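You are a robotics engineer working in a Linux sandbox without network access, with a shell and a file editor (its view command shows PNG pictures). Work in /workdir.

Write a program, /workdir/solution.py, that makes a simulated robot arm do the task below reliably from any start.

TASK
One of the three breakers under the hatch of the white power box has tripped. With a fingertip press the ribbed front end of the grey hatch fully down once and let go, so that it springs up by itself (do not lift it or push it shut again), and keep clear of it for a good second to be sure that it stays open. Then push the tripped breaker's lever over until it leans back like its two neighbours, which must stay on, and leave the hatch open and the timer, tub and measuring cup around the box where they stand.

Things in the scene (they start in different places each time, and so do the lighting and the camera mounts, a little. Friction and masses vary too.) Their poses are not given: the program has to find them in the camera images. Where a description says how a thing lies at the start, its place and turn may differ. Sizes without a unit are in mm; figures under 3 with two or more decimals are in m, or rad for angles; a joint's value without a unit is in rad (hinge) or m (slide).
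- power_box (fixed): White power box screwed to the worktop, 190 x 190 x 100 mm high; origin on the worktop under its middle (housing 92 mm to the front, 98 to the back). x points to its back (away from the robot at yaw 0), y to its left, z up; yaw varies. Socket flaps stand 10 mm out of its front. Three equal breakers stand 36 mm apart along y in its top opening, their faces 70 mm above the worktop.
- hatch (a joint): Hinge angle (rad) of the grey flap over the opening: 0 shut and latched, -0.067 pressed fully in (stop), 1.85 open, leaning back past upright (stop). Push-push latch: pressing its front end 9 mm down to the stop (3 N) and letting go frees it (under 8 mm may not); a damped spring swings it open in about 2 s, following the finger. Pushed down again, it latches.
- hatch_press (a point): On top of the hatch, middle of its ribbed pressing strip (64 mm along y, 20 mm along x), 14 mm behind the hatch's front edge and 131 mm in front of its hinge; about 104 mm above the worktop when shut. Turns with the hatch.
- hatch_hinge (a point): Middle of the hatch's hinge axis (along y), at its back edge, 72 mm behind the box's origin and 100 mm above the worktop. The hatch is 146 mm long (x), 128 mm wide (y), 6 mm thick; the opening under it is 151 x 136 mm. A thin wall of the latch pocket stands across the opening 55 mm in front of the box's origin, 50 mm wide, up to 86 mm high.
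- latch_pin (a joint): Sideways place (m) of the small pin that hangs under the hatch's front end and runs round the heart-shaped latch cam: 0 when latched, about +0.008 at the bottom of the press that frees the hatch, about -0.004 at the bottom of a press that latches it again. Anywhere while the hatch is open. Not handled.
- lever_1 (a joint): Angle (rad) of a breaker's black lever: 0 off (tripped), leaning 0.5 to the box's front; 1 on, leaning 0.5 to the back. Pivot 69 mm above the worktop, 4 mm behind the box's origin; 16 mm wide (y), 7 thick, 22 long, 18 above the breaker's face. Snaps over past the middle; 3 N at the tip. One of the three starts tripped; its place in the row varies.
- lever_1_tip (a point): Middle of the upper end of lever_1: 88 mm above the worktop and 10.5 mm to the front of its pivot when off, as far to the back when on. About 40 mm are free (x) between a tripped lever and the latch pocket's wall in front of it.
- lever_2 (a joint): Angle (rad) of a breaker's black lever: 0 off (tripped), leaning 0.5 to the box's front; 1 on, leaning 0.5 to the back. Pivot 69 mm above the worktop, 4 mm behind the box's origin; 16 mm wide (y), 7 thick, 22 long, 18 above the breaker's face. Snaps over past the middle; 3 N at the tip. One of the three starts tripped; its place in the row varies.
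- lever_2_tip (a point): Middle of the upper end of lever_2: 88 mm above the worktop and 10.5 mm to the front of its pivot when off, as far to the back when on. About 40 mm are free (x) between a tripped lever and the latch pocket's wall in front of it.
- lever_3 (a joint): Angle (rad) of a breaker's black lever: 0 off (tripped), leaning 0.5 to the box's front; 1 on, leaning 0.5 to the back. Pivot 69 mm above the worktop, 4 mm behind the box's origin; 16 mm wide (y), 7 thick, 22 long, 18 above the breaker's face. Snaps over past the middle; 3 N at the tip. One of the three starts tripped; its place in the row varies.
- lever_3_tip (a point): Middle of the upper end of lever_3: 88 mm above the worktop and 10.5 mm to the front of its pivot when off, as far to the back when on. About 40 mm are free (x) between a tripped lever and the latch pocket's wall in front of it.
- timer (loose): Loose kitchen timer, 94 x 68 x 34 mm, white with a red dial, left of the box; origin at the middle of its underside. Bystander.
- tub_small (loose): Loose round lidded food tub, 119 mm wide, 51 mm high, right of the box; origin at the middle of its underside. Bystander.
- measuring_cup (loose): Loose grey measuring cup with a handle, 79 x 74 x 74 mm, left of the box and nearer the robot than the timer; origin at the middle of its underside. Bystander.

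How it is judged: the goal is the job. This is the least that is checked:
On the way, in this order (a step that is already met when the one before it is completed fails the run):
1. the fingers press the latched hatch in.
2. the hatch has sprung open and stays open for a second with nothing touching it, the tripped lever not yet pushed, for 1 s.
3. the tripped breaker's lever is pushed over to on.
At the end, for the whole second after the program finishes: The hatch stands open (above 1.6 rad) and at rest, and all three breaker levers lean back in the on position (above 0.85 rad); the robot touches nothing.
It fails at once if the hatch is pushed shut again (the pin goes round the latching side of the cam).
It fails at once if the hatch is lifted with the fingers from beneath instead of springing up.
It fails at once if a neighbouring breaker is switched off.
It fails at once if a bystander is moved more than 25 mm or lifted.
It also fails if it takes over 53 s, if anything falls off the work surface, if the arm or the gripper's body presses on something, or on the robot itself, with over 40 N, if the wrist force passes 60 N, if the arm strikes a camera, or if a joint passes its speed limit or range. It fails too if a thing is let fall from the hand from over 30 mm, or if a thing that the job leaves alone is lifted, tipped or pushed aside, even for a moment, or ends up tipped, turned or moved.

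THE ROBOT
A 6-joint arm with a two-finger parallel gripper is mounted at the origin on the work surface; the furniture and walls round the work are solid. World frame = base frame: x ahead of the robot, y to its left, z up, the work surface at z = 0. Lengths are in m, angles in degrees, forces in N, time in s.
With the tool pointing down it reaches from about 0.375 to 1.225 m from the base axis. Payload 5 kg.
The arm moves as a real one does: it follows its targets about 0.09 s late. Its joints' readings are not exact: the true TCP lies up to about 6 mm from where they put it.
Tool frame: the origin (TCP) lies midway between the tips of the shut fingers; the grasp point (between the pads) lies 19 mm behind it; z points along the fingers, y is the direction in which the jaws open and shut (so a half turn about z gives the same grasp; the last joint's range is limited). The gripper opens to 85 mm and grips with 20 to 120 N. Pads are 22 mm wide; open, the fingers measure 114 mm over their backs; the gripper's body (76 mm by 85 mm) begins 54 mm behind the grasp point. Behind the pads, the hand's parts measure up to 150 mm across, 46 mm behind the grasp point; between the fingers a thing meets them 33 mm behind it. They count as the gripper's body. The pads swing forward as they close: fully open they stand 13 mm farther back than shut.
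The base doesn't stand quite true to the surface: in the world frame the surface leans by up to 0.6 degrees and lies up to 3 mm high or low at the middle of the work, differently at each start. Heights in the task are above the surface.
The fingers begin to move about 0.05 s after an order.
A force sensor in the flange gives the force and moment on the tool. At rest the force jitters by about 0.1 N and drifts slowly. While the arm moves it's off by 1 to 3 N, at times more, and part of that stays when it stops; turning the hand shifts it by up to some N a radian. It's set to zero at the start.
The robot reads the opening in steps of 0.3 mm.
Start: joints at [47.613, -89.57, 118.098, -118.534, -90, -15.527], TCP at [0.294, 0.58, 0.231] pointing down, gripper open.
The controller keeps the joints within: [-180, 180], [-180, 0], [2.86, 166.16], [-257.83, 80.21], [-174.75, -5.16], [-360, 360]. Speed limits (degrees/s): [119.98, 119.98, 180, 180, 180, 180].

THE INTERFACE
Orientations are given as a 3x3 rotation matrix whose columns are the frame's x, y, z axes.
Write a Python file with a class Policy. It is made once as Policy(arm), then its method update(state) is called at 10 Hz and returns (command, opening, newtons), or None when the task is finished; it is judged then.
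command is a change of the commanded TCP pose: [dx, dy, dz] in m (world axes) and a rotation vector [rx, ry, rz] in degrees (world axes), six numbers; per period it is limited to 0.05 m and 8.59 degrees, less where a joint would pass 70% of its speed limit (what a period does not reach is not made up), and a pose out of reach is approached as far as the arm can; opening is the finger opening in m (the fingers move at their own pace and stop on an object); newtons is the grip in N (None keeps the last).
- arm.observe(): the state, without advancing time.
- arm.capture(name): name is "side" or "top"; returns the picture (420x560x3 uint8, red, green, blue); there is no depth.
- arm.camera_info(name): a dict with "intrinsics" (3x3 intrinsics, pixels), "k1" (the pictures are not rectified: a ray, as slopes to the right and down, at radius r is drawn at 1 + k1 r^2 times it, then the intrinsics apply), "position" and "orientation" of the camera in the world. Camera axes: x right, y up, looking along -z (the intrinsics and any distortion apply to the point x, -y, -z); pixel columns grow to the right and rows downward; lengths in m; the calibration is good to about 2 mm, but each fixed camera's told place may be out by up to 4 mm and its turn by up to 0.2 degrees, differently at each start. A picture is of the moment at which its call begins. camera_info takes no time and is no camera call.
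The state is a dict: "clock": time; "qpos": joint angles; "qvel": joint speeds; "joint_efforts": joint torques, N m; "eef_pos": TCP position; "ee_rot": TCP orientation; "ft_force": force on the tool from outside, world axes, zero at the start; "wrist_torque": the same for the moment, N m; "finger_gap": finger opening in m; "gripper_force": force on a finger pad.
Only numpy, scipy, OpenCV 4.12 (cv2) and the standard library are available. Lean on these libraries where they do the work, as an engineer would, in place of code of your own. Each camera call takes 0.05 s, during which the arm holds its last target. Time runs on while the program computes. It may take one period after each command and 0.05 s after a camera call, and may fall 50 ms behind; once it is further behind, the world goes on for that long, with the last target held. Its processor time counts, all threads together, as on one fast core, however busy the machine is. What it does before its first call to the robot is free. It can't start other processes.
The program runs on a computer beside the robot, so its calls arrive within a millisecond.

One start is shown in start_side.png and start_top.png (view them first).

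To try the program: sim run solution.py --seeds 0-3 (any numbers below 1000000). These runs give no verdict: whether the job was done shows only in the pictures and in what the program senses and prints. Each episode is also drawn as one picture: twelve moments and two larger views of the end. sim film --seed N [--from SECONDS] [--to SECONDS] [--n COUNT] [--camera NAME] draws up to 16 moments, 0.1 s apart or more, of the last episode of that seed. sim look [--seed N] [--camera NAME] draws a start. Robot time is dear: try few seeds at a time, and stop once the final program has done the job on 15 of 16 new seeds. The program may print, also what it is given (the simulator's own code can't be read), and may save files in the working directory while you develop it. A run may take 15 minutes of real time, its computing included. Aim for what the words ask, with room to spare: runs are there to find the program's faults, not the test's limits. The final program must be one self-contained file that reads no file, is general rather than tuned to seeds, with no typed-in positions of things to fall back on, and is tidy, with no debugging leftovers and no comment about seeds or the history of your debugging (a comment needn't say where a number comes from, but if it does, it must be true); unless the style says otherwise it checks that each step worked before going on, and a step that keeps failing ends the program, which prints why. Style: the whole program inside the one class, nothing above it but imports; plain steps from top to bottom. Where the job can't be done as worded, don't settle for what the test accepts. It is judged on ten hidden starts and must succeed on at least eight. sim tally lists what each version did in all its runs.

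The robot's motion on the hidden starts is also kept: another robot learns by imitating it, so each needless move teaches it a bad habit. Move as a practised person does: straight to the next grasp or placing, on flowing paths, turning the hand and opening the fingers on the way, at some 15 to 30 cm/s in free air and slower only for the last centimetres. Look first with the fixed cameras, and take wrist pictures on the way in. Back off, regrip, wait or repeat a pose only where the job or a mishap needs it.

View /workdir/start_side.png

View /workdir/start_top.png

```bash
cd /workdir; ls -la; sim --help; sim run --help; sim look --help; sim film --help; nproc
```

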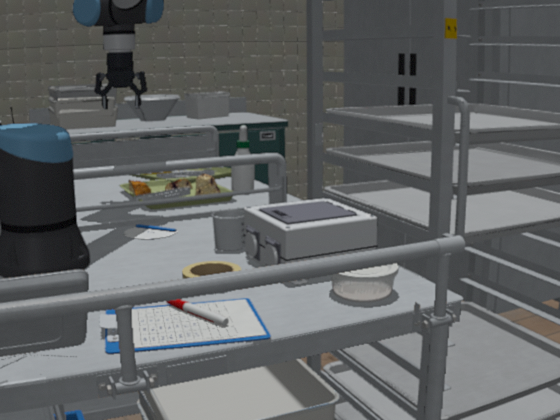

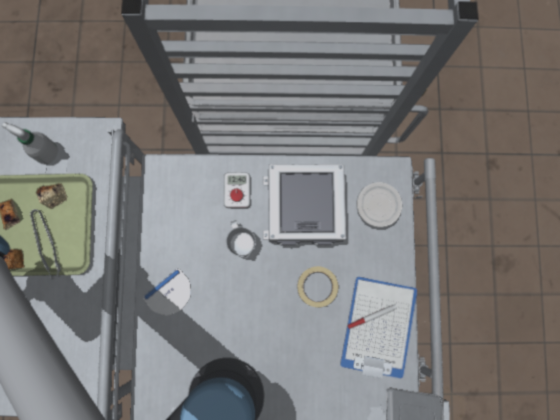

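```text
total 544
drwxr-xr-x  3 agent agent   4096 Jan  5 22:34 .
drwxr-xr-x 23 root  root    4096 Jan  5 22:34 ..
drwxr-xr-x  2 agent agent   4096 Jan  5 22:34 pics
-rw-r--r--  1 agent agent 315839 Jan  1  1970 start_side.png
-rw-r--r--  1 agent agent 221248 Jan  1  1970 start_top.png
usage: sim [-h] {run,look,film,tally} ...

positional arguments:
  {run,look,film,tally}

options:
  -h, --help            show this help message and exit
usage: sim run [-h] [--seeds SEEDS] [--film] program

positional arguments:
  program

options:
  -h, --help     show this help message and exit
  --seeds SEEDS
  --film
usage: sim look [-h] [--seed SEED] [--camera CAMERA]

options:
  -h, --help       show this help message and exit
  --seed SEED
  --camera CAMERA
usage: sim film [-h] [--seed SEED] [--from START] [--to STOP] [--n N]
                [--camera CAMERA]

options:
  -h, --help       show this help message and exit
  --seed SEED
  --from START
  --to STOP
  --n N
  --camera CAMERA
4
```

```bash
cd /workdir; mkdir -p d; cat > probe.py <<'E'
import numpy as np, cv2, pickle, time, os
class Policy:
    def __init__(s, arm): s.arm=arm
    def update(s, st):
        d={n:(s.arm.capture(n), s.arm.camera_info(n)) for n in ('top','side')}
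        d['top2']=s.arm.capture('top')
        d['st']=st
        p=d['top'][1]['position']
        name='d/s_%d.pkl'%int(abs(p[0]*1e6)+abs(p[1]*1e7))
        pickle.dump(d,open(name,'wb'))
        print(name, d['top'][1], d['side'][1], st)
        return None
E
sim run probe.py --seeds 0-7; ls d pics; sim tally
```

```text
seed 0: ran (1.45 s)
  peaks (forces smoothed over 0.04 s; joint_speed as a share of its limit): {'wrist_N': 0.04, 'joint_speed': 0.0}
  printed:
    d/s_1271636.pkl {'intrinsics': array([[533.0738451 ,   0.        , 280.09241679],
           [  0.        , 533.0738451 , 203.68374512],
           [  0.        ,   0.        ,   1.        ]]), 'k1': -0.06874987185940094, 'position': array([ 0.25295141, -0.10186854,  1.38437913]), 'orientation': array([[ 0.00401615,  0.98413678, -0.17736591],
           [-0.99998721,  0.00340709, -0.00373839],
           [-0.00307478,  0.17737865,  0.98413788]])} {'intrinsics': array([[661.85052033,   0.        , 272.87662674],
           [  0.        , 661.85052033, 202.90820143],
           [  0.        ,   0.        ,   1.        ]]), 'k1': -0.24903416068537854, 'position': array([-0.09536371, -1.26960413,  0.39258528]), 'orientation': array([[ 0.89361246,  0.12290716, -0.43168345],
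           [-0.44819915,  0.19300083, -0.87285062],
           [-0.02396433,  0.97347034,  0.22755484]])} {'clock': 0.0, 'qpos': array([  47.61235378,  -89.5707179 ,  118.09889803, -118.53334958,
            -90.00019479,  -15.5283037 ]), 'qvel': array([ 0.03357344, -0.0194363 , -0.07444465, -0.02370435, -0.07247888,
           -0.01268058]), 'joint_efforts': array([-2.50484282e-02, -4.20779586e+01, -4.15408120e+01, -4.14336964e+00,
           -1.09190193e-02,  7.82050764e-03]), 'eef_pos': array([0.29369295, 0.57987808, 0.2313392 ]), 'ee_rot': array([[ 4.51801767e-01,  8.92118355e-01,  6.33348230e-05],
           [ 8.92118353e-01, -4.51801771e-01,  6.43475474e-05],
           [ 8.60204133e-05,  2.74298224e-05, -9.99999996e-01]]), 'ft_force': array([0., 0., 0.]), 'wrist_torque': array([-4.83649169e-05, -6.80509832e-04,  4.11647475e-04]), 'gripper_force': 0.0, 'finger_gap': 0.08534399999999999}
seed 1: ran (1.45 s)
  peaks (forces smoothed over 0.04 s; joint_speed as a share of its limit): {'wrist_N': 0.04, 'joint_speed': 0.0}
  printed:
    d/s_1314919.pkl {'intrinsics': array([[533.0738451 ,   0.        , 280.09241679],
           [  0.        , 533.0738451 , 203.68374512],
           [  0.        ,   0.        ,   1.        ]]), 'k1': -0.06874987185940094, 'position': array([ 0.26638433, -0.1048535 ,  1.38034291]), 'orientation': array([[-0.01912446,  0.98925348, -0.14495448],
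           [-0.99980025, -0.01808021,  0.00851801],
           [ 0.00580566,  0.14508842,  0.98940166]])} {'intrinsics': array([[661.85052033,   0.        , 272.87662674],
           [  0.        , 661.85052033, 202.90820143],
           [  0.        ,   0.        ,   1.        ]]), 'k1': -0.24903416068537854, 'position': array([-0.07440883, -1.26197051,  0.42428129]), 'orientation': array([[ 0.89854239,  0.13251859, -0.4184022 ],
           [-0.43855306,  0.2339344 , -0.86772456],
           [-0.01711097,  0.96317886,  0.26831641]])} {'clock': 0.0, 'qpos': array([  47.6128858 ,  -89.57023446,  118.09814436, -118.53387274,
            -90.00005494,  -15.52688904]), 'qvel': array([ 0.0014254 ,  0.0228087 , -0.03677421, -0.00935276,  0.16301097,
            0.05233256]), 'joint_efforts': array([-4.33191284e-01, -4.13568208e+01, -4.17486423e+01, -4.16045562e+00,
            7.07309414e-03,  1.83755137e-02]), 'eef_pos': array([0.2936941 , 0.57988902, 0.23134319]), 'ee_rot': array([[ 4.51815509e-01,  8.92111395e-01,  7.08664385e-05],
           [ 8.92111392e-01, -4.51815514e-01,  7.62214083e-05],
           [ 1.00016543e-04,  2.87827427e-05, -9.99999995e-01]]), 'ft_force': array([0., 0., 0.]), 'wrist_torque': array([0.0078875 , 0.00525803, 0.0029721 ]), 'gripper_force': 0.0, 'finger_gap': 0.08534399999999999}
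seed 2: ran (1.45 s)
  peaks (forces smoothed over 0.04 s; joint_speed as a share of its limit): {'wrist_N': 0.03, 'joint_speed': 0.0}
  printed:
    d/s_1456247.pkl {'intrinsics': array([[533.0738451 ,   0.        , 280.09241679],
           [  0.        , 533.0738451 , 203.68374512],
           [  0.        ,   0.        ,   1.        ]]), 'k1': -0.06874987185940094, 'position': array([ 0.23700824, -0.12192395,  1.40427661]), 'orientation': array([[-0.02871422,  0.98436531, -0.17378271],
           [-0.9994855 , -0.03075962, -0.00908756],
           [-0.01429096,  0.17343235,  0.98474209]])} {'intrinsics': array([[661.85052033,   0.        , 272.87662674],
           [  0.        , 661.85052033, 202.90820143],
           [  0.        ,   0.        ,   1.        ]]), 'k1': -0.24903416068537854, 'position': array([-0.07409788, -1.27132353,  0.40433535]), 'orientation': array([[ 0.90045118,  0.11585861, -0.41924271],
           [-0.43447623,  0.19427538, -0.87948137],
           [-0.02044696,  0.97408103,  0.22527331]])} {'clock': 0.0, 'qpos': array([  47.61360228,  -89.57021783,  118.09849877, -118.53338698,
            -90.0006306 ,  -15.5264581 ]), 'qvel': array([-0.02121448, -0.03223992,  0.05608251,  0.01367892,  0.05920254,
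           -0.0459832 ]), 'joint_efforts': array([ 7.71539445e-02, -4.22942812e+01, -4.14890690e+01, -4.13893229e+00,
           -7.91342680e-03, -1.41929980e-02]), 'eef_pos': array([0.29368501, 0.57988635, 0.23133814]), 'ee_rot': array([[ 4.51811065e-01,  8.92113646e-01,  6.82055372e-05],
           [ 8.92113645e-01, -4.51811068e-01,  5.84037392e-05],
           [ 8.29187894e-05,  3.44596348e-05, -9.99999996e-01]]), 'ft_force': array([0., 0., 0.]), 'wrist_torque': array([-0.00012108,  0.00114588,  0.0008641 ]), 'gripper_force': 0.0, 'finger_gap': 0.08534399999999999}
seed 3: ran (1.45 s)
  peaks (forces smoothed over 0.04 s; joint_speed as a share of its limit): {'wrist_N': 0.03, 'joint_speed': 0.0}
  printed:
    d/s_1408618.pkl {'intrinsics': array([[533.0738451 ,   0.        , 280.09241679],
           [  0.        , 533.0738451 , 203.68374512],
           [  0.        ,   0.        ,   1.        ]]), 'k1': -0.06874987185940094, 'position': array([ 0.24108154, -0.11675365,  1.39602826]), 'orientation': array([[-0.01235812,  0.98535049, -0.1700932 ],
           [-0.99988444, -0.01368372, -0.00662319],
           [-0.00885367,  0.1699917 ,  0.98540572]])} {'intrinsics': array([[661.85052033,   0.        , 272.87662674],
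           [  0.        , 661.85052033, 202.90820143],
           [  0.        ,   0.        ,   1.        ]]), 'k1': -0.24903416068537854, 'position': array([-0.09978014, -1.27299888,  0.39888184]), 'orientation': array([[ 0.8991164 ,  0.07443776, -0.43133365],
           [-0.43621273,  0.23380982, -0.86893695],
           [ 0.03616832,  0.96942869,  0.24269294]])} {'clock': 0.0, 'qpos': array([  47.61308648,  -89.570312  ,  118.09797228, -118.53345043,
            -89.99932953,  -15.52717226]), 'qvel': array([-0.04560948,  0.02920134, -0.0147367 ,  0.05887427, -0.0431955 ,
           -0.04164924]), 'joint_efforts': array([ 5.12136295e-01, -4.25096348e+01, -4.14374449e+01, -4.11156551e+00,
            1.92923391e-02, -2.87517476e-03]), 'eef_pos': array([0.29368901, 0.57989214, 0.23134502]), 'ee_rot': array([[ 4.51807975e-01,  8.92115211e-01,  5.94829557e-05],
           [ 8.92115208e-01, -4.51807978e-01,  8.25303778e-05],
           [ 1.00501479e-04,  1.57777665e-05, -9.99999995e-01]]), 'ft_force': array([0., 0., 0.]), 'wrist_torque': array([-0.00620939,  0.00097256,  0.00473357]), 'gripper_force': 0.0, 'finger_gap': 0.08534399999999999}
seed 4: ran (1.45 s)
  peaks (forces smoothed over 0.04 s; joint_speed as a share of its limit): {'wrist_N': 0.03, 'joint_speed': 0.0}
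  printed:
    d/s_1311644.pkl {'intrinsics': array([[533.0738451 ,   0.        , 280.09241679],
           [  0.        , 533.0738451 , 203.68374512],
           [  0.        ,   0.        ,   1.        ]]), 'k1': -0.06874987185940094, 'position': array([ 0.26483608, -0.10468086,  1.38040307]), 'orientation': array([[-0.03119621,  0.98434825, -0.1734512 ],
           [-0.99949759, -0.02975015,  0.01093116],
           [ 0.00559987,  0.17370506,  0.9847818 ]])} {'intrinsics': array([[661.85052033,   0.        , 272.87662674],
           [  0.        , 661.85052033, 202.90820143],
           [  0.        ,   0.        ,   1.        ]]), 'k1': -0.24903416068537854, 'position': array([-0.0862947 , -1.25949297,  0.42803232]), 'orientation': array([[ 0.89434652,  0.09506644, -0.43715749],
           [-0.44702625,  0.22846965, -0.8648521 ],
           [ 0.01765881,  0.96889834,  0.24682823]])} {'clock': 0.0, 'qpos': array([  47.61301091,  -89.57021608,  118.09834285, -118.53302261,
            -89.9999412 ,  -15.52720721]), 'qvel': array([-0.00760016,  0.01388646, -0.03311507, -0.03382649, -0.03460712,
            0.02537983]), 'joint_efforts': array([-3.07080455e-01, -4.14422702e+01, -4.17490164e+01, -4.15469875e+00,
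           -2.51841145e-02, -1.08305121e-02]), 'eef_pos': array([0.29368821, 0.57988545, 0.23133905]), 'ee_rot': array([[ 4.51808608e-01,  8.92114891e-01,  5.68456832e-05],
           [ 8.92114889e-01, -4.51808611e-01,  6.38046991e-05],
           [ 8.26044913e-05,  2.18853680e-05, -9.99999996e-01]]), 'ft_force': array([0., 0., 0.]), 'wrist_torque': array([ 0.0011015 , -0.00206017,  0.00964057]), 'gripper_force': 0.0, 'finger_gap': 0.08534399999999999}
seed 5: ran (1.45 s)
  peaks (forces smoothed over 0.04 s; joint_speed as a share of its limit): {'wrist_N': 0.02, 'joint_speed': 0.0}
  printed:
    d/s_1417188.pkl {'intrinsics': array([[533.0738451 ,   0.        , 280.09241679],
           [  0.        , 533.0738451 , 203.68374512],
           [  0.        ,   0.        ,   1.        ]]), 'k1': -0.06874987185940094, 'position': array([ 0.23079486, -0.11863934,  1.40475844]), 'orientation': array([[-0.0182862 ,  0.98274483, -0.18406033],
           [-0.99980148, -0.01943012, -0.00441312],
           [-0.00791329,  0.18394309,  0.98290504]])} {'intrinsics': array([[661.85052033,   0.        , 272.87662674],
           [  0.        , 661.85052033, 202.90820143],
           [  0.        ,   0.        ,   1.        ]]), 'k1': -0.24903416068537854, 'position': array([-0.06577583, -1.27562207,  0.39321624]), 'orientation': array([[ 0.90846896,  0.11783278, -0.40099823],
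           [-0.4172452 ,  0.19990366, -0.88653537],
           [-0.02430191,  0.97270446,  0.23077143]])} {'clock': 0.0, 'qpos': array([  47.61313161,  -89.57077967,  118.09821169, -118.53427057,
            -89.99982555,  -15.52786666]), 'qvel': array([ 0.02071648,  0.08719706, -0.04649352, -0.04752927, -0.00499998,
           -0.00866314]), 'joint_efforts': array([-3.49567483e-02, -4.23379282e+01, -4.15148657e+01, -4.12240096e+00,
           -3.62900391e-02,  9.13320892e-03]), 'eef_pos': array([0.29369135, 0.57989171, 0.23134925]), 'ee_rot': array([[ 4.51796459e-01,  8.92121042e-01,  7.82124021e-05],
           [ 8.92121038e-01, -4.51796465e-01,  9.02095203e-05],
           [ 1.15813898e-04,  2.90185875e-05, -9.99999993e-01]]), 'ft_force': array([0., 0., 0.]), 'wrist_torque': array([-0.00927799, -0.00326317, -0.00079154]), 'gripper_force': 0.0, 'finger_gap': 0.08534399999999999}
seed 6: ran (1.45 s)
  peaks (forces smoothed over 0.04 s; joint_speed as a share of its limit): {'wrist_N': 0.03, 'joint_speed': 0.0}
  printed:
    d/s_1531579.pkl {'intrinsics': array([[533.0738451 ,   0.        , 280.09241679],
           [  0.        , 533.0738451 , 203.68374512],
           [  0.        ,   0.        ,   1.        ]]), 'k1': -0.06874987185940094, 'position': array([ 0.24922716, -0.12823524,  1.40909044]), 'orientation': array([[ 0.02281441,  0.98660483, -0.16152527],
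           [-0.99973235,  0.02189429, -0.00747434],
           [-0.00383774,  0.16165256,  0.98684027]])} {'intrinsics': array([[661.85052033,   0.        , 272.87662674],
           [  0.        , 661.85052033, 202.90820143],
           [  0.        ,   0.        ,   1.        ]]), 'k1': -0.24903416068537854, 'position': array([-0.08875226, -1.27507236,  0.42331318]), 'orientation': array([[ 0.90146251,  0.11048023, -0.41852056],
           [-0.43285009,  0.22454405, -0.87305256],
           [-0.00247874,  0.96818081,  0.25023942]])} {'clock': 0.0, 'qpos': array([  47.61230935,  -89.57086159,  118.09818161, -118.53367808,
            -90.00080191,  -15.52655955]), 'qvel': array([-0.03549194,  0.07450906,  0.01796107, -0.05182914, -0.01437875,
            0.02488629]), 'joint_efforts': array([-3.93427723e-01, -4.15789673e+01, -4.17073150e+01, -4.13261411e+00,
            4.39460785e-03,  8.88244231e-03]), 'eef_pos': array([0.29370145, 0.57988211, 0.23134923]), 'ee_rot': array([[ 4.51829615e-01,  8.92104249e-01,  8.51464660e-05],
           [ 8.92104248e-01, -4.51829621e-01,  7.25264237e-05],
           [ 1.03172826e-04,  4.31899379e-05, -9.99999994e-01]]), 'ft_force': array([0., 0., 0.]), 'wrist_torque': array([ 0.00114756, -0.00620898,  0.00428132]), 'gripper_force': 0.0, 'finger_gap': 0.08534399999999999}
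seed 7: ran (1.45 s)
  peaks (forces smoothed over 0.04 s; joint_speed as a share of its limit): {'wrist_N': 0.04, 'joint_speed': 0.0}
  printed:
    d/s_1318273.pkl {'intrinsics': array([[533.0738451 ,   0.        , 280.09241679],
           [  0.        , 533.0738451 , 203.68374512],
           [  0.        ,   0.        ,   1.        ]]), 'k1': -0.06874987185940094, 'position': array([ 0.25034044, -0.1067933 ,  1.3753413 ]), 'orientation': array([[-0.01655397,  0.98637062, -0.1637039 ],
           [-0.99972253, -0.01358417,  0.01924418],
           [ 0.01675811,  0.16397705,  0.9863218 ]])} {'intrinsics': array([[661.85052033,   0.        , 272.87662674],
           [  0.        , 661.85052033, 202.90820143],
           [  0.        ,   0.        ,   1.        ]]), 'k1': -0.24903416068537854, 'position': array([-0.09494565, -1.29065276,  0.37846349]), 'orientation': array([[ 0.90305805,  0.07208094, -0.42342707],
           [-0.42895479,  0.20184112, -0.88048734],
           [ 0.02199864,  0.97676225,  0.21319372]])} {'clock': 0.0, 'qpos': array([  47.61249959,  -89.57019582,  118.0980672 , -118.53447722,
            -89.99993694,  -15.52770465]), 'qvel': array([-0.01998455, -0.0002521 , -0.00488081,  0.01209872,  0.04737196,
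           -0.05623708]), 'joint_efforts': array([ 2.25761615e-01, -4.25023554e+01, -4.14425615e+01, -4.08790396e+00,
           -2.02972598e-02, -2.74071400e-02]), 'eef_pos': array([0.29370017, 0.57989029, 0.23134487]), 'ee_rot': array([[ 4.51808822e-01,  8.92114781e-01,  7.69113809e-05],
           [ 8.92114777e-01, -4.51808828e-01,  8.58981507e-05],
           [ 1.11380251e-04,  2.98042371e-05, -9.99999993e-01]]), 'ft_force': array([0., 0., 0.]), 'wrist_torque': array([ 0.00731681, -0.00255033, -0.00675564]), 'gripper_force': 0.0, 'finger_gap': 0.08534399999999999}
8 run
d:
s_1271636.pkl
s_1311644.pkl
s_1314919.pkl
s_1318273.pkl
s_1408618.pkl
s_1417188.pkl
s_1456247.pkl
s_1531579.pkl

pics:
version 1, probe.py: 8 runs, on seeds 0-7; peak wrist force 0 N, highest fall 0 mm, largest shift of a thing to be left alone 0 mm
The program as it stands hasn't run.
```

```bash
cd /workdir; i=0; for n in 1271636 1314919 1456247 1408618 1311644 1417188 1531579 1318273; do mv d/s_$n.pkl d/start$i.pkl; i=$((i+1)); done
cat > util.py <<'E'
import numpy as np, cv2, pickle
def proj(c,P):
    q=(np.asarray(P,float)-c['position'])@c['orientation']
    s=np.stack([q[...,0]/-q[...,2], q[...,1]/q[...,2]],-1)
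    s=s*(1+c['k1']*(s**2).sum(-1,keepdims=True))
    K=c['intrinsics']
    return s*K[0,0]+K[:2,2]
def ortho(im,c,cx,cy,z,half,res,yaw=0):
    a=np.arange(half,-half,-res)
    X,Y=np.meshgrid(a,a,indexing='ij')
    co,si=np.cos(yaw),np.sin(yaw)
    uv=proj(c,np.stack([cx+co*X-si*Y,cy+si*X+co*Y,X*0+z],-1)).astype(np.float32)
    return cv2.remap(im,uv[...,0],uv[...,1],cv2.INTER_CUBIC)
E
cat > v.py <<'E'
from util import *
T=[];S=[]
for i in range(8):
    d=pickle.load(open(f'd/start{i}.pkl','rb'))
    T.append(ortho(*d['top'],.48,-.18,.1,.2,.001))
    u=proj(d['side'][1],[.48,-.18,.1]).astype(int)
    S.append(cv2.resize(d['side'][0][u[1]-60:u[1]+60,u[0]-100:u[0]+100],None,fx=2,fy=2,interpolation=cv2.INTER_CUBIC))
    print(np.std(d['top'][0].astype(float)-d['top2']))
cv2.imwrite('o.png',np.vstack([np.hstack(T[:4]),np.hstack(T[4:]),np.hstack(S[:4]),np.hstack(S[4:])])[...,::-1])
E
python3 v.py
```

View /workdir/o.png

```text
0.5619841893135077
0.5687877180103361
0.5642216779783455
0.5684153404189357
0.5663127292207993
0.5724023605548402
0.5809884185503964
0.5863633782240859
```

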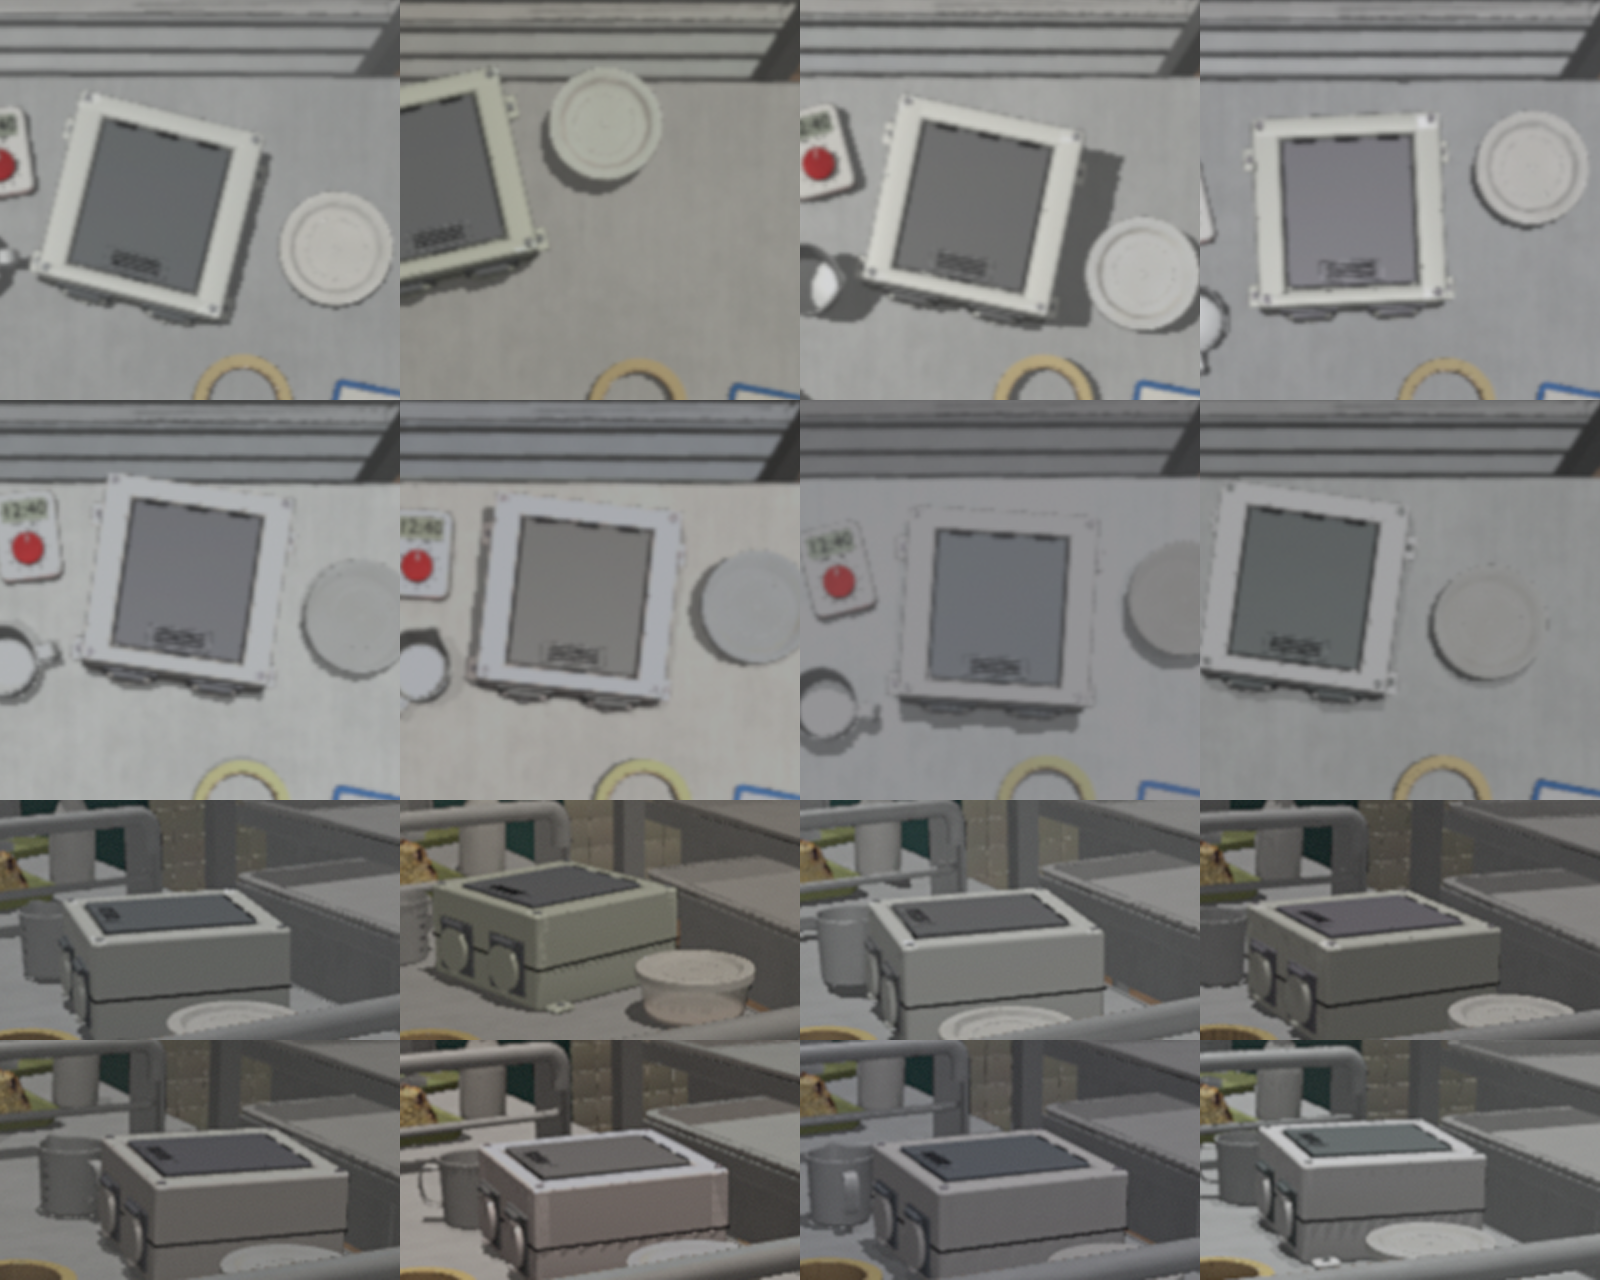

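```bash
cd /workdir; cat > base.py <<'E'
import cv2
import numpy as np
from scipy.interpolate import BPoly
from scipy.ndimage import map_coordinates
from scipy.optimize import least_squares
from scipy.spatial.transform import Rotation


class Policy:
    PERIOD = 0.1
    RIM_HEIGHT = 0.100
    OPENING = np.array([0.151, 0.136])
    STRIP = np.array([-0.059, 0.0, 0.104])

    def __init__(self, arm):
        self.arm = arm
        self.steps = self.job()

    def update(self, state):
        self.state = state
        return next(self.steps, None)

    def job(self):
        import pickle
        self.target = np.array(self.state["eef_pos"])
        self.target_turn = Rotation.from_matrix(self.state["ee_rot"])
        self.find_box(self.look("top"))
        print(self.origin, np.degrees(self.yaw))
        down = Rotation.from_euler("xz", [np.pi, self.yaw])
        above = self.world(self.STRIP + [0, 0, 0.012])
        corner = np.append(above[:2], self.target[2]+.01)
        yield from self.move([(self.target+corner)/2+[0,0,.02],corner, corner, above], turn=down, end_speed=0.02)
        for i in range(40):
            yield self.order(self.target+[0,0,-.001])
            if i==2: f0=self.state['ft_force'].copy()
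            print(round(self.state['clock'],2), np.round(self.local(self.target)*1e3,1), np.round(self.local(self.state['eef_pos'])*1e3,1), np.round(self.state['ft_force'],2), self.state['finger_gap'])
            if i>2 and self.state['ft_force'][2]-f0[2]>7: break
        self.log=True
        yield from self.move(self.world([[-.062,0,.13],[-.12,0,.15],[-.11,.05,.16],[-.10,.13,.16]]))
        self.log=False
        L=[]
        for i in range(6):
            L.append({n:(self.arm.capture(n), self.arm.camera_info(n)) for n in ('top','side')})
            for k in range(4): yield self.order(self.target)
        pickle.dump((L,self.origin,self.yaw),open('d/open_%d.pkl'%(self.origin[0]*1e4),'wb'))

    log=False
    def world(self, points):
        return self.origin + np.asarray(points) @ Rotation.from_euler("z", self.yaw).as_matrix().T

    def local(self, points):
        return (np.asarray(points) - self.origin) @ Rotation.from_euler("z", self.yaw).as_matrix()

    def order(self, position, turn=None):
        turn = self.target_turn if turn is None else turn
        command = np.append(position - self.target, (turn * self.target_turn.inv()).as_rotvec(degrees=True))
        self.target, self.target_turn = position, turn
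        if self.log: print(round(self.state['clock'],2), np.round(self.local(self.state['eef_pos'])*1e3,1), np.round(self.state['ft_force'],2))
        return command, 0.0, 40.0

    def move(self, controls, turn=None, speed=0.28, end_speed=0.0):
        curve = BPoly(np.vstack([self.target, controls])[:, None, :], [0, 1])(np.linspace(0, 1, 300))
        steps = np.linalg.norm(np.diff(curve, axis=0), axis=1)
        way = np.append(0, np.cumsum(steps))
        speeds = np.minimum(speed, np.sqrt(np.minimum(2*.7*way, end_speed**2+2*.4*(way[-1]-way))))
        times = np.append(0, np.cumsum(2*steps/(speeds[1:]+speeds[:-1])))
        first = self.target_turn
        swing = np.zeros(3) if turn is None else (turn*first.inv()).as_rotvec()
        for share in np.linspace(0, 1, int(np.ceil(times[-1]/self.PERIOD))+1)[1:]:
            p = np.array([np.interp(share*times[-1], times, axis) for axis in curve.T])
            e = np.sin(np.pi/2*min(1, share/.8))**2
            yield self.order(p, Rotation.from_rotvec(e*swing)*first)

    def look(self, name):
        grey = cv2.cvtColor(self.arm.capture(name), cv2.COLOR_RGB2GRAY).astype(np.float32)
        camera = self.arm.camera_info(name)
        matrix = np.asarray(camera["intrinsics"])
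        def brightness(points):
            seen = (points - camera["position"]) @ np.asarray(camera["orientation"]) * [1, -1, -1]
            slopes = seen[..., :2] / seen[..., 2:]
            slopes *= 1 + camera["k1"] * np.sum(slopes**2, axis=-1, keepdims=True)
            pixels = slopes @ matrix[:2, :2].T + matrix[:2, 2]
            return map_coordinates(grey, [pixels[..., 1], pixels[..., 0]], order=1, mode="nearest")
        return brightness

    @staticmethod
    def grid(xs, ys, z):
        return np.stack(np.meshgrid(xs, ys, [z], indexing="ij"), axis=-1)[:, :, 0]

    def find_box(self, view):
        cell = 0.004
        plan = self.grid(np.arange(0.2, 0.85, cell), np.arange(-0.55, 0.4, cell), self.RIM_HEIGHT)
        picture = np.log(view(plan) + 5)
        reach = 30
        span = np.arange(-reach, reach + 1) * cell
        best = -1
        for yaw in np.radians(np.arange(-44, 45, 4)):
            spots = self.grid(span, span, 0) @ Rotation.from_euler("z", yaw).as_matrix()
            outside = np.max(np.abs(spots[..., :2]) - self.OPENING / 2, axis=-1)
            template = np.clip(outside / cell + 0.5, 0, 1).astype(np.float32)
            mask = (outside < 0.016).astype(np.float32)
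            scores = np.nan_to_num(cv2.matchTemplate(picture, template, cv2.TM_CCOEFF_NORMED, mask=mask), posinf=0)
            _, score, _, (column, row) = cv2.minMaxLoc(scores)
            if score > best:
                best, self.yaw, self.origin = score, yaw, plan[row + reach, column + reach] * [1, 1, 0]
        across = np.linspace(-0.008, 0.008, 33)
        along = np.linspace(-0.055, 0.055, 23)
        for _ in range(3):
            rows, offsets = [], []
            for normal in np.array([[1, 0, 0], [-1, 0, 0], [0, 1, 0], [0, -1, 0]]):
                tangent = np.cross([0, 0, 1], normal)
                edge = np.append(normal[:2] * self.OPENING / 2, self.RIM_HEIGHT) + along[:, None] * tangent
                profiles = view(self.world(edge[:, None] + across[:, None] * normal))
                rise = np.maximum(np.gradient(profiles, axis=1), 1e-3) ** 2
                offsets.extend(rise @ across / rise.sum(axis=1))
                rows.extend([normal[0], normal[1], -a, abs(normal[0]), abs(normal[1])] for a in along)
            fit = np.linalg.lstsq(rows, offsets, rcond=None)[0]
            self.origin = self.world([fit[0], fit[1], 0])
            self.yaw += fit[2]
        print(best, fit*1e3, np.std(rows@fit-offsets)*1e3)
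E
cat > t.py <<'E'
from util import *
from base import Policy
import time
class A:
    def __init__(s,d): s.d=d
    def capture(s,n): return s.d[n][0]
    def camera_info(s,n): return s.d[n][1]
np.set_printoptions(precision=3,suppress=True)
T=[];S=[]
for i in range(8):
    d=pickle.load(open(f'd/start{i}.pkl','rb'))
    p=Policy(A(d)); t=time.process_time(); p.find_box(p.look('top')); print(p.origin,np.degrees(p.yaw),time.process_time()-t)
    T.append(ortho(*d['top'],*p.origin[:2],.1,.1,.0005,p.yaw));S.append(ortho(*d['side'],*p.origin[:2],.1,.1,.0005,p.yaw))
cv2.imwrite('o.png',np.vstack([np.hstack(T[:4]),np.hstack(T[4:]),np.hstack(S[:4])])[...,::-1])
# rail height
d=pickle.load(open('d/start0.pkl','rb'));O=[]
for n in('top','side'):
    im=cv2.resize(d[n][0],None,fx=2,fy=2)
    for z,y,c in((.1,.31,(255,0,0)),(.15,.295,(0,255,0)),(.2,.28,(0,0,255))):
        for x in np.arange(.1,.65,.05): cv2.circle(im,tuple((2*proj(d[n][1],[x,y,z])).astype(int).tolist()),2,c,-1)
    O.append(im[:,:800])
cv2.imwrite('o2.png',np.hstack(O)[...,::-1])
E
python3 t.py
```

View /workdir/o.png

View /workdir/o2.png

```text
0.9478511214256287 [-0.002  0.001  0.001  0.95  -0.006] 0.13906207994368758
[ 0.474 -0.129  0.   ] -14.000095042686059 0.14837904000000002
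0.9456074833869934 [-0.    -0.     0.003  0.663 -0.138] 0.18585072152190532
[ 0.501 -0.006  0.   ] 12.851792655594224 0.13079926000000008
0.9389636516571045 [-0.004  0.     0.002  0.881 -0.042] 0.2433820822476073
[ 0.473 -0.152  0.   ] -11.725629678561923 0.13133087999999993
0.8632738590240479 [ 0.001 -0.001 -0.     1.397  0.25 ] 0.2649556846039339
[ 0.469 -0.129  0.   ] 2.4834511969612563 0.1365832199999999
0.9381821751594543 [-0.     0.    -0.     0.328 -0.461] 0.28253678401038
[ 0.5   -0.167  0.   ] -8.256633906474024 0.1385258599999999
0.8918357491493225 [-0.     0.     0.001  0.271 -0.594] 0.33740772958281007
[ 0.483 -0.159  0.   ] -6.234074320083284 0.13619672000000005
0.8842690587043762 [ 0.001  0.    -0.006  0.92   0.147] 0.33018674109451257
[ 0.472 -0.178  0.   ] -3.4546173771747233 0.14064151000000003
0.9420729279518127 [ 0.     0.     0.004  0.763 -0.351] 0.26279317020918713
[ 0.492 -0.083  0.   ] -7.797229031079242 0.14112400000000003
```

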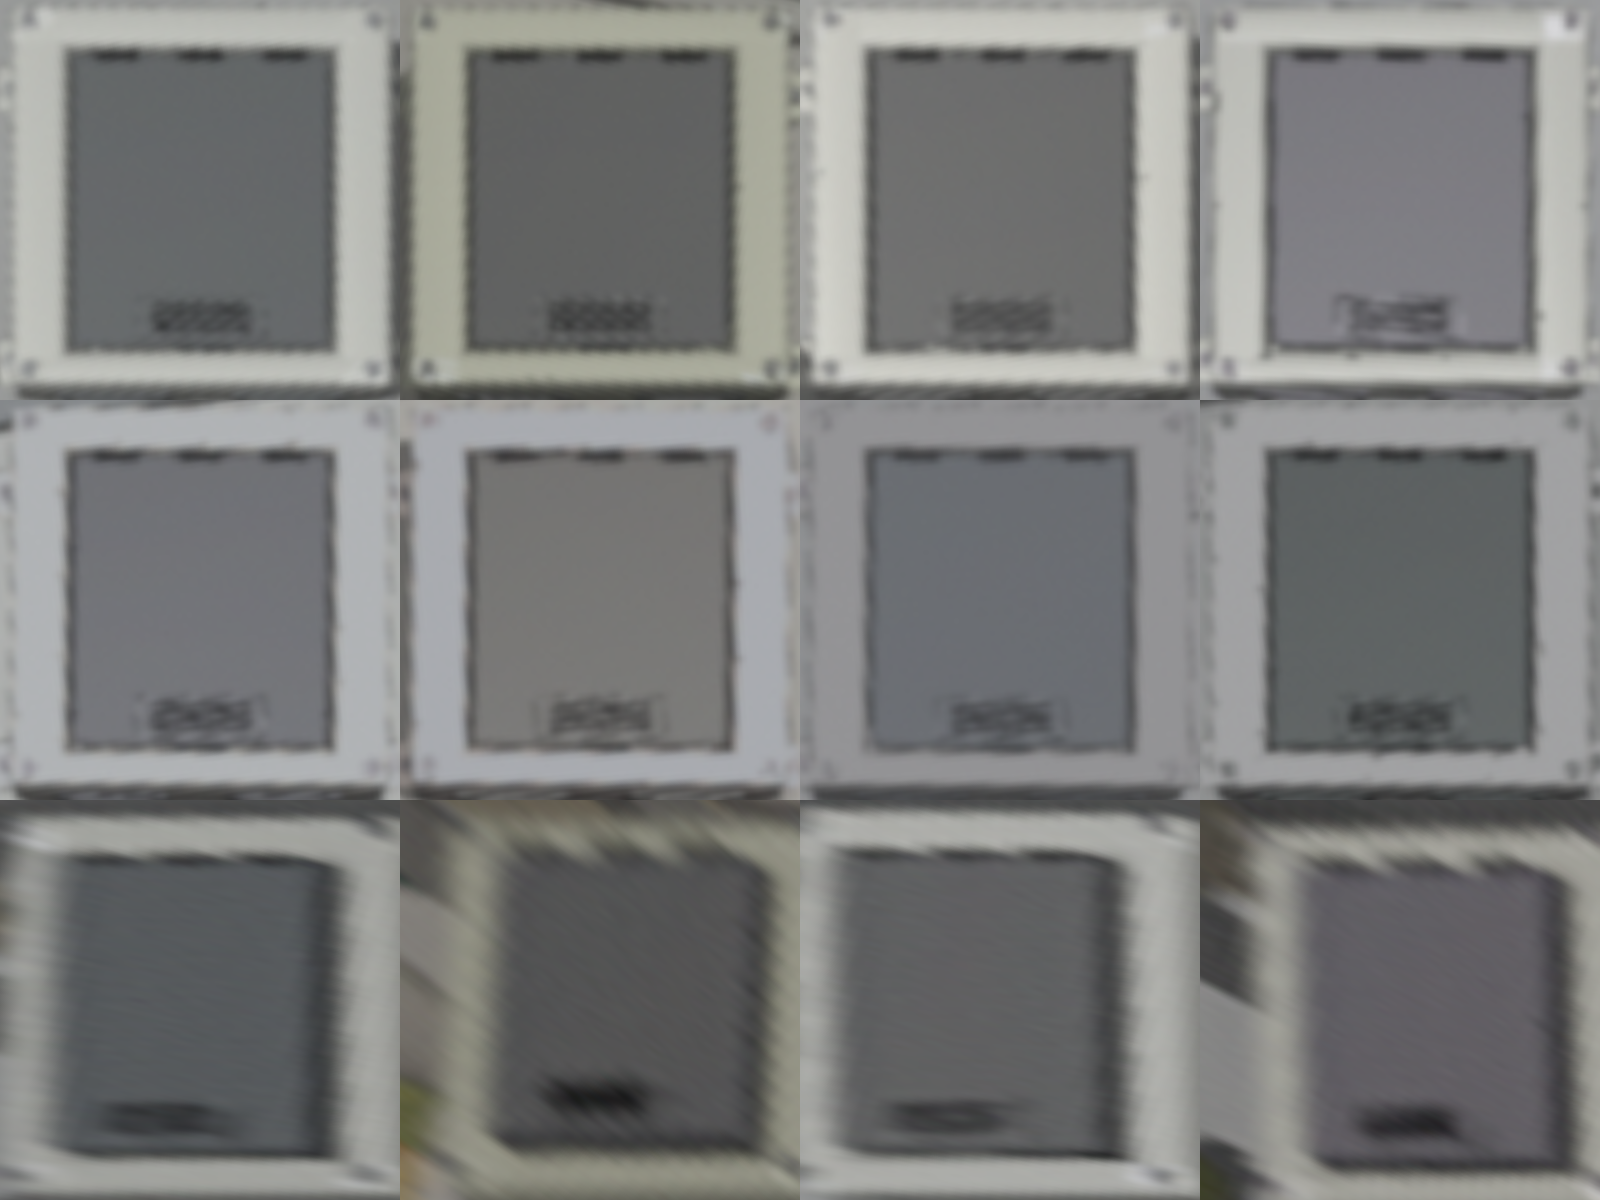

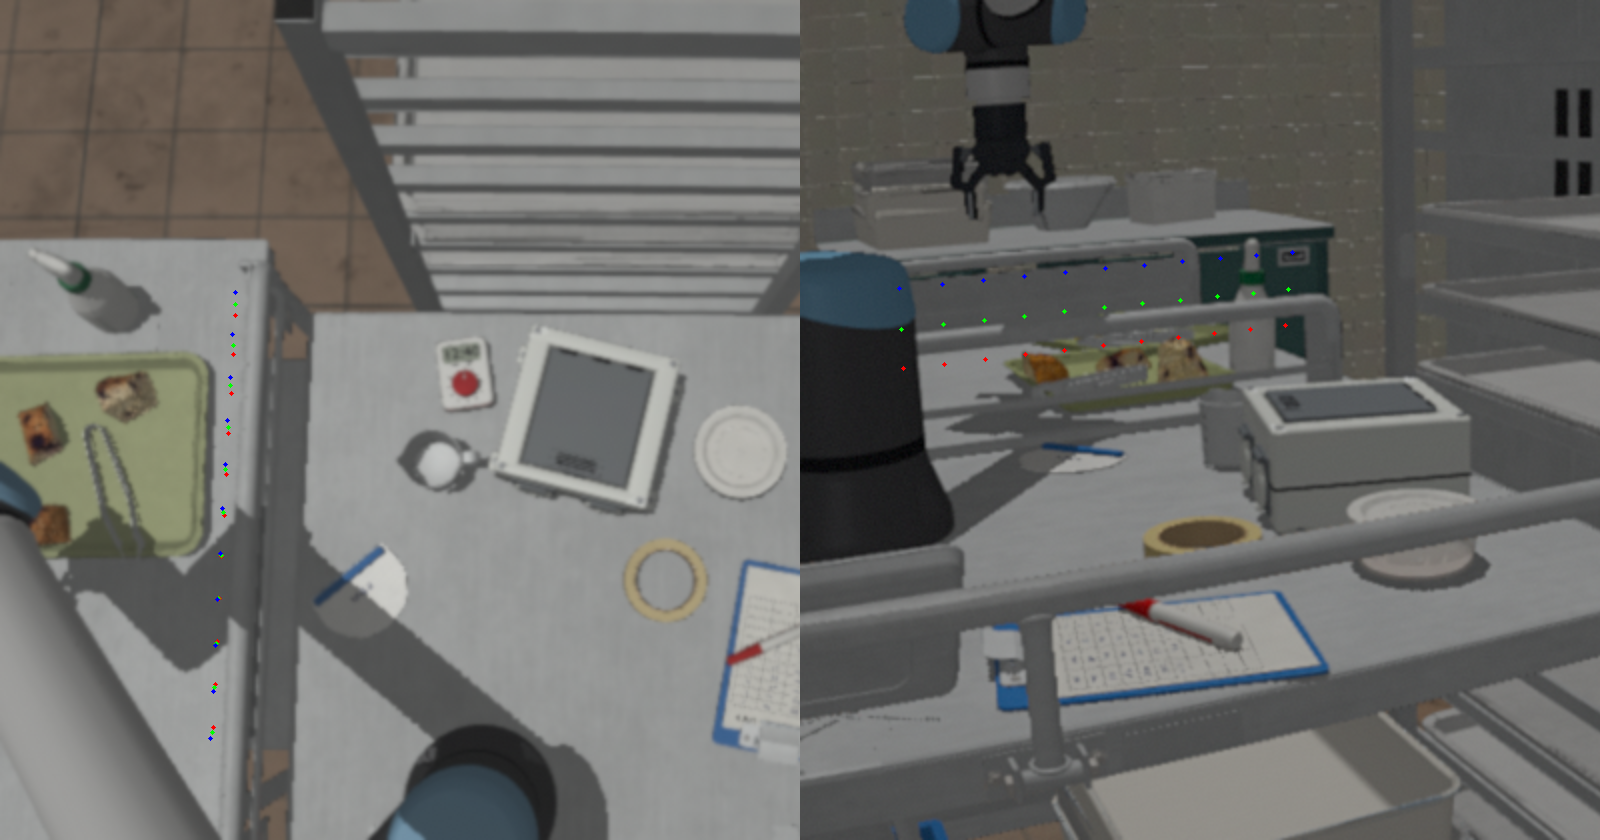

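```bash
cd /workdir; sim run base.py --seeds 0-1; ls pics d
```

```text
seed 0: stopped at 2.02 s: the arm or the gripper's body pressed on something with over 40 N (arm upper on cart_b_c3) (2.02 s, 0.12 s of it while the program computed)
  peaks (forces smoothed over 0.04 s; joint_speed as a share of its limit): {'wrist_N': 1.16, 'joint_speed': 0.35}
  printed:
    0.9478511214256287 [-1.91253073e-03  6.94736345e-04  5.18017897e-04  9.50339492e-01
     -6.22466617e-03] 0.13906207994368758
    [ 0.47435294 -0.12921552  0.        ] -14.000095042686059
seed 1: stopped at 2.07 s: the arm or the gripper's body pressed on something with over 40 N (arm upper on cart_b_c3) (2.07 s, 0.13 s of it while the program computed)
  peaks (forces smoothed over 0.04 s; joint_speed as a share of its limit): {'wrist_N': 1.23, 'joint_speed': 0.33}
  printed:
    0.9456074833869934 [-4.53380422e-05 -8.33555342e-05  2.61665360e-03  6.62571808e-01
     -1.37771972e-01] 0.18585072152190532
    [ 0.50078988 -0.00570834  0.        ] 12.851792655594224
seed 0 drawn, picture: /workdir/pics/film_10_0.png
seed 1 drawn, picture: /workdir/pics/film_10_1.png
2 run
d:
start0.pkl
start1.pkl
start2.pkl
start3.pkl
start4.pkl
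start5.pkl
start6.pkl
start7.pkl

pics:
film_10_0.png
film_10_1.png
```

View /workdir/pics/film_10_0.png

```bash
cd /workdir; cat > kin.py <<'E'
import numpy as np
from scipy.optimize import least_squares
from scipy.spatial.transform import Rotation as R
D=[.1807,0,0,.17415,.11985,.11655];A=[0,-.6127,-.57155,0,0,0];AL=[np.pi/2,0,0,np.pi/2,-np.pi/2,0]
q0=np.array([47.613,-89.57,118.098,-118.534,-90,-15.527])
def fk(q,L=0):
    T=np.diag([-1.,-1,1,1]);out=[]
    for t,d,a,al in zip(np.radians(q),D,A,AL):
        c,s,ca,sa=np.cos(t),np.sin(t),np.cos(al),np.sin(al)
        T=T@np.array([[c,-s*ca,s*sa,a*c],[s,c*ca,-c*sa,a*s],[0,sa,ca,d],[0,0,0,1]]);out.append(T)
    E=T.copy();E[:3,3]+=L*T[:3,2];return out+[E]
L=fk(q0)[-1][2,3]-.23134
def ik(p,r,q=q0):
    def f(q):
        T=fk(q,L)[-1];return np.append(T[:3,3]-p,(R.from_matrix(T[:3,:3])*r.inv()).as_rotvec())
    return least_squares(f,q).x
if __name__=='__main__':
    np.set_printoptions(precision=3,suppress=True)
    print(fk(q0)[-1],L)
    r=R.from_matrix(fk(q0)[-1][:3,:3]);q=q0
    for s in np.linspace(0,1,11):
        p=np.array([.294,.58,.24])*(1-s)+s*np.array([.417,-.115,.24]);q=ik(p,r,q);print(p,q)
    for p in([.417,-.115,.1],[.41,0,.16],[.38,0,.16],[.37,-.25,.16],[.38,.1,.16]): print(p,ik(p,r,q))
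E
python3 kin.py
```

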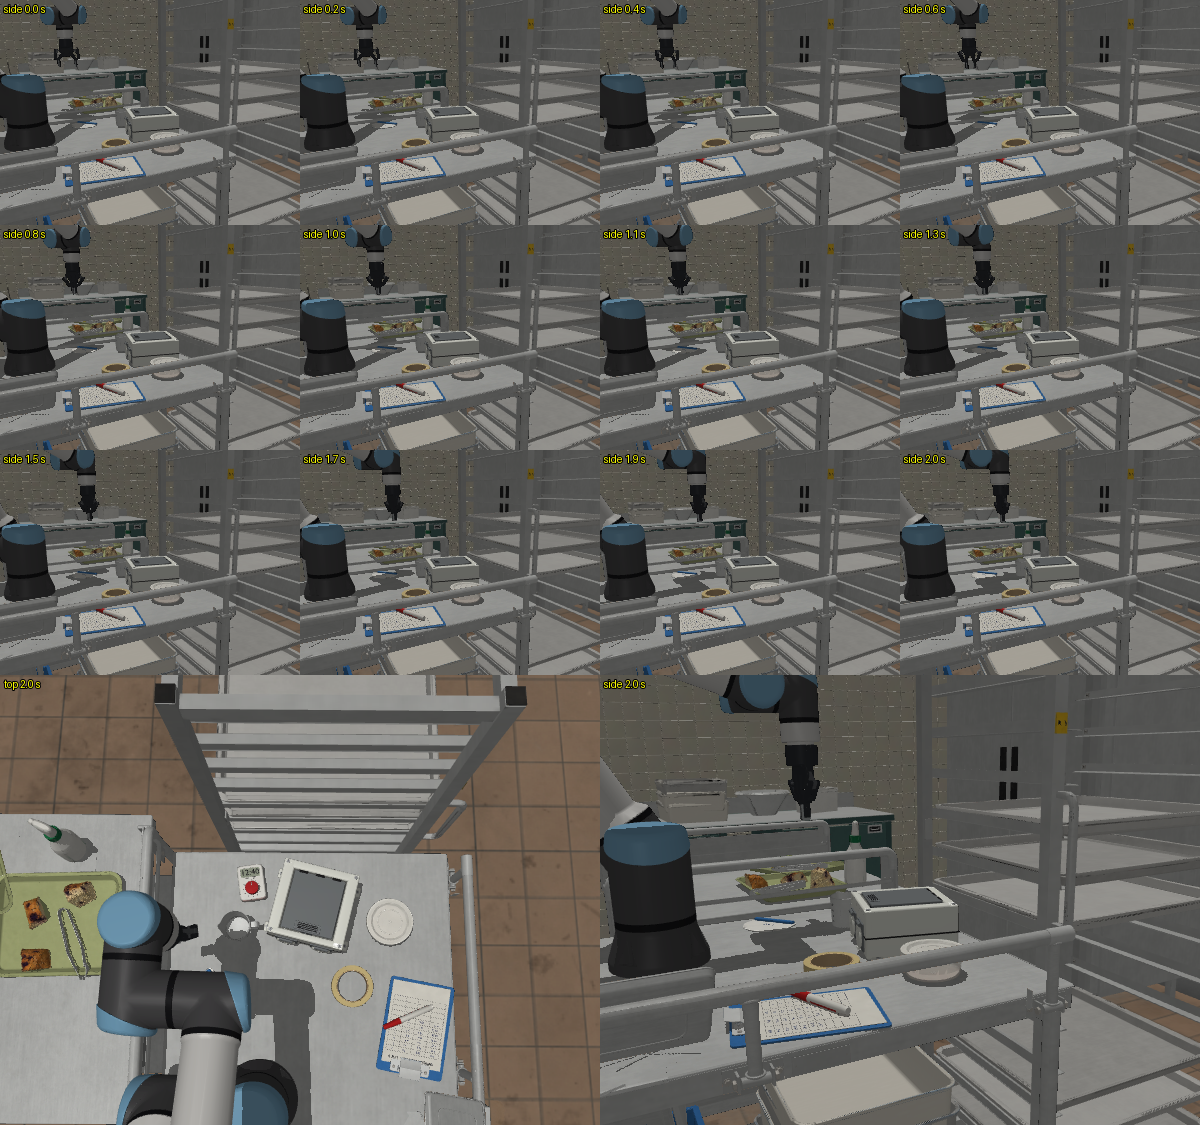

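```text
[[ 0.892 -0.452  0.     0.294]
 [-0.452 -0.892  0.     0.58 ]
 [ 0.    -0.    -1.     0.404]
 [ 0.     0.     0.     1.   ]] 0.17253977556314082
[0.294 0.58  0.24 ] [  47.585  -90.012  117.559 -117.552  -90.     -15.555]
[0.306 0.511 0.24 ] [  42.027  -95.507  122.735 -117.233  -89.999  -21.113]
[0.319 0.441 0.24 ] [  35.484 -101.003  127.283 -116.286  -89.999  -27.656]
[0.331 0.371 0.24 ] [  27.817 -106.385  131.152 -114.773  -89.998  -35.323]
[0.343 0.302 0.24 ] [  18.952 -111.434  134.284 -112.856  -89.997  -44.188]
[0.355 0.232 0.24 ] [   8.979 -115.796  136.629 -110.837  -89.996  -54.161]
[0.368 0.163 0.24 ] [  -1.753 -119.014  138.157 -109.147  -89.995  -64.893]
[0.38  0.093 0.24 ] [ -12.602 -120.631  138.864 -108.236  -89.995  -75.742]
[0.392 0.024 0.24 ] [ -22.799 -120.375  138.754 -108.381  -89.994  -85.939]
[ 0.405 -0.046  0.24 ] [ -31.736 -118.29   137.827 -109.538  -89.994  -94.876]
[ 0.417 -0.115  0.24 ] [ -39.163 -114.717  136.077 -111.361  -89.994 -102.303]
[0.417, -0.115, 0.1] [ -39.163 -103.638  146.261 -132.623  -89.994 -102.303]
[0.41, 0, 0.16] [ -25.14  -112.79   144.037 -121.249  -89.994  -88.28 ]
[0.38, 0, 0.16] [ -27.282 -117.531  146.284 -118.754  -89.994  -90.422]
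[0.37, -0.25, 0.16] [ -57.004 -107.588  141.113 -123.523  -89.994 -120.144]
[0.38, 0.1, 0.16] [ -11.569 -115.429  145.334 -119.908  -89.995  -74.709]
```

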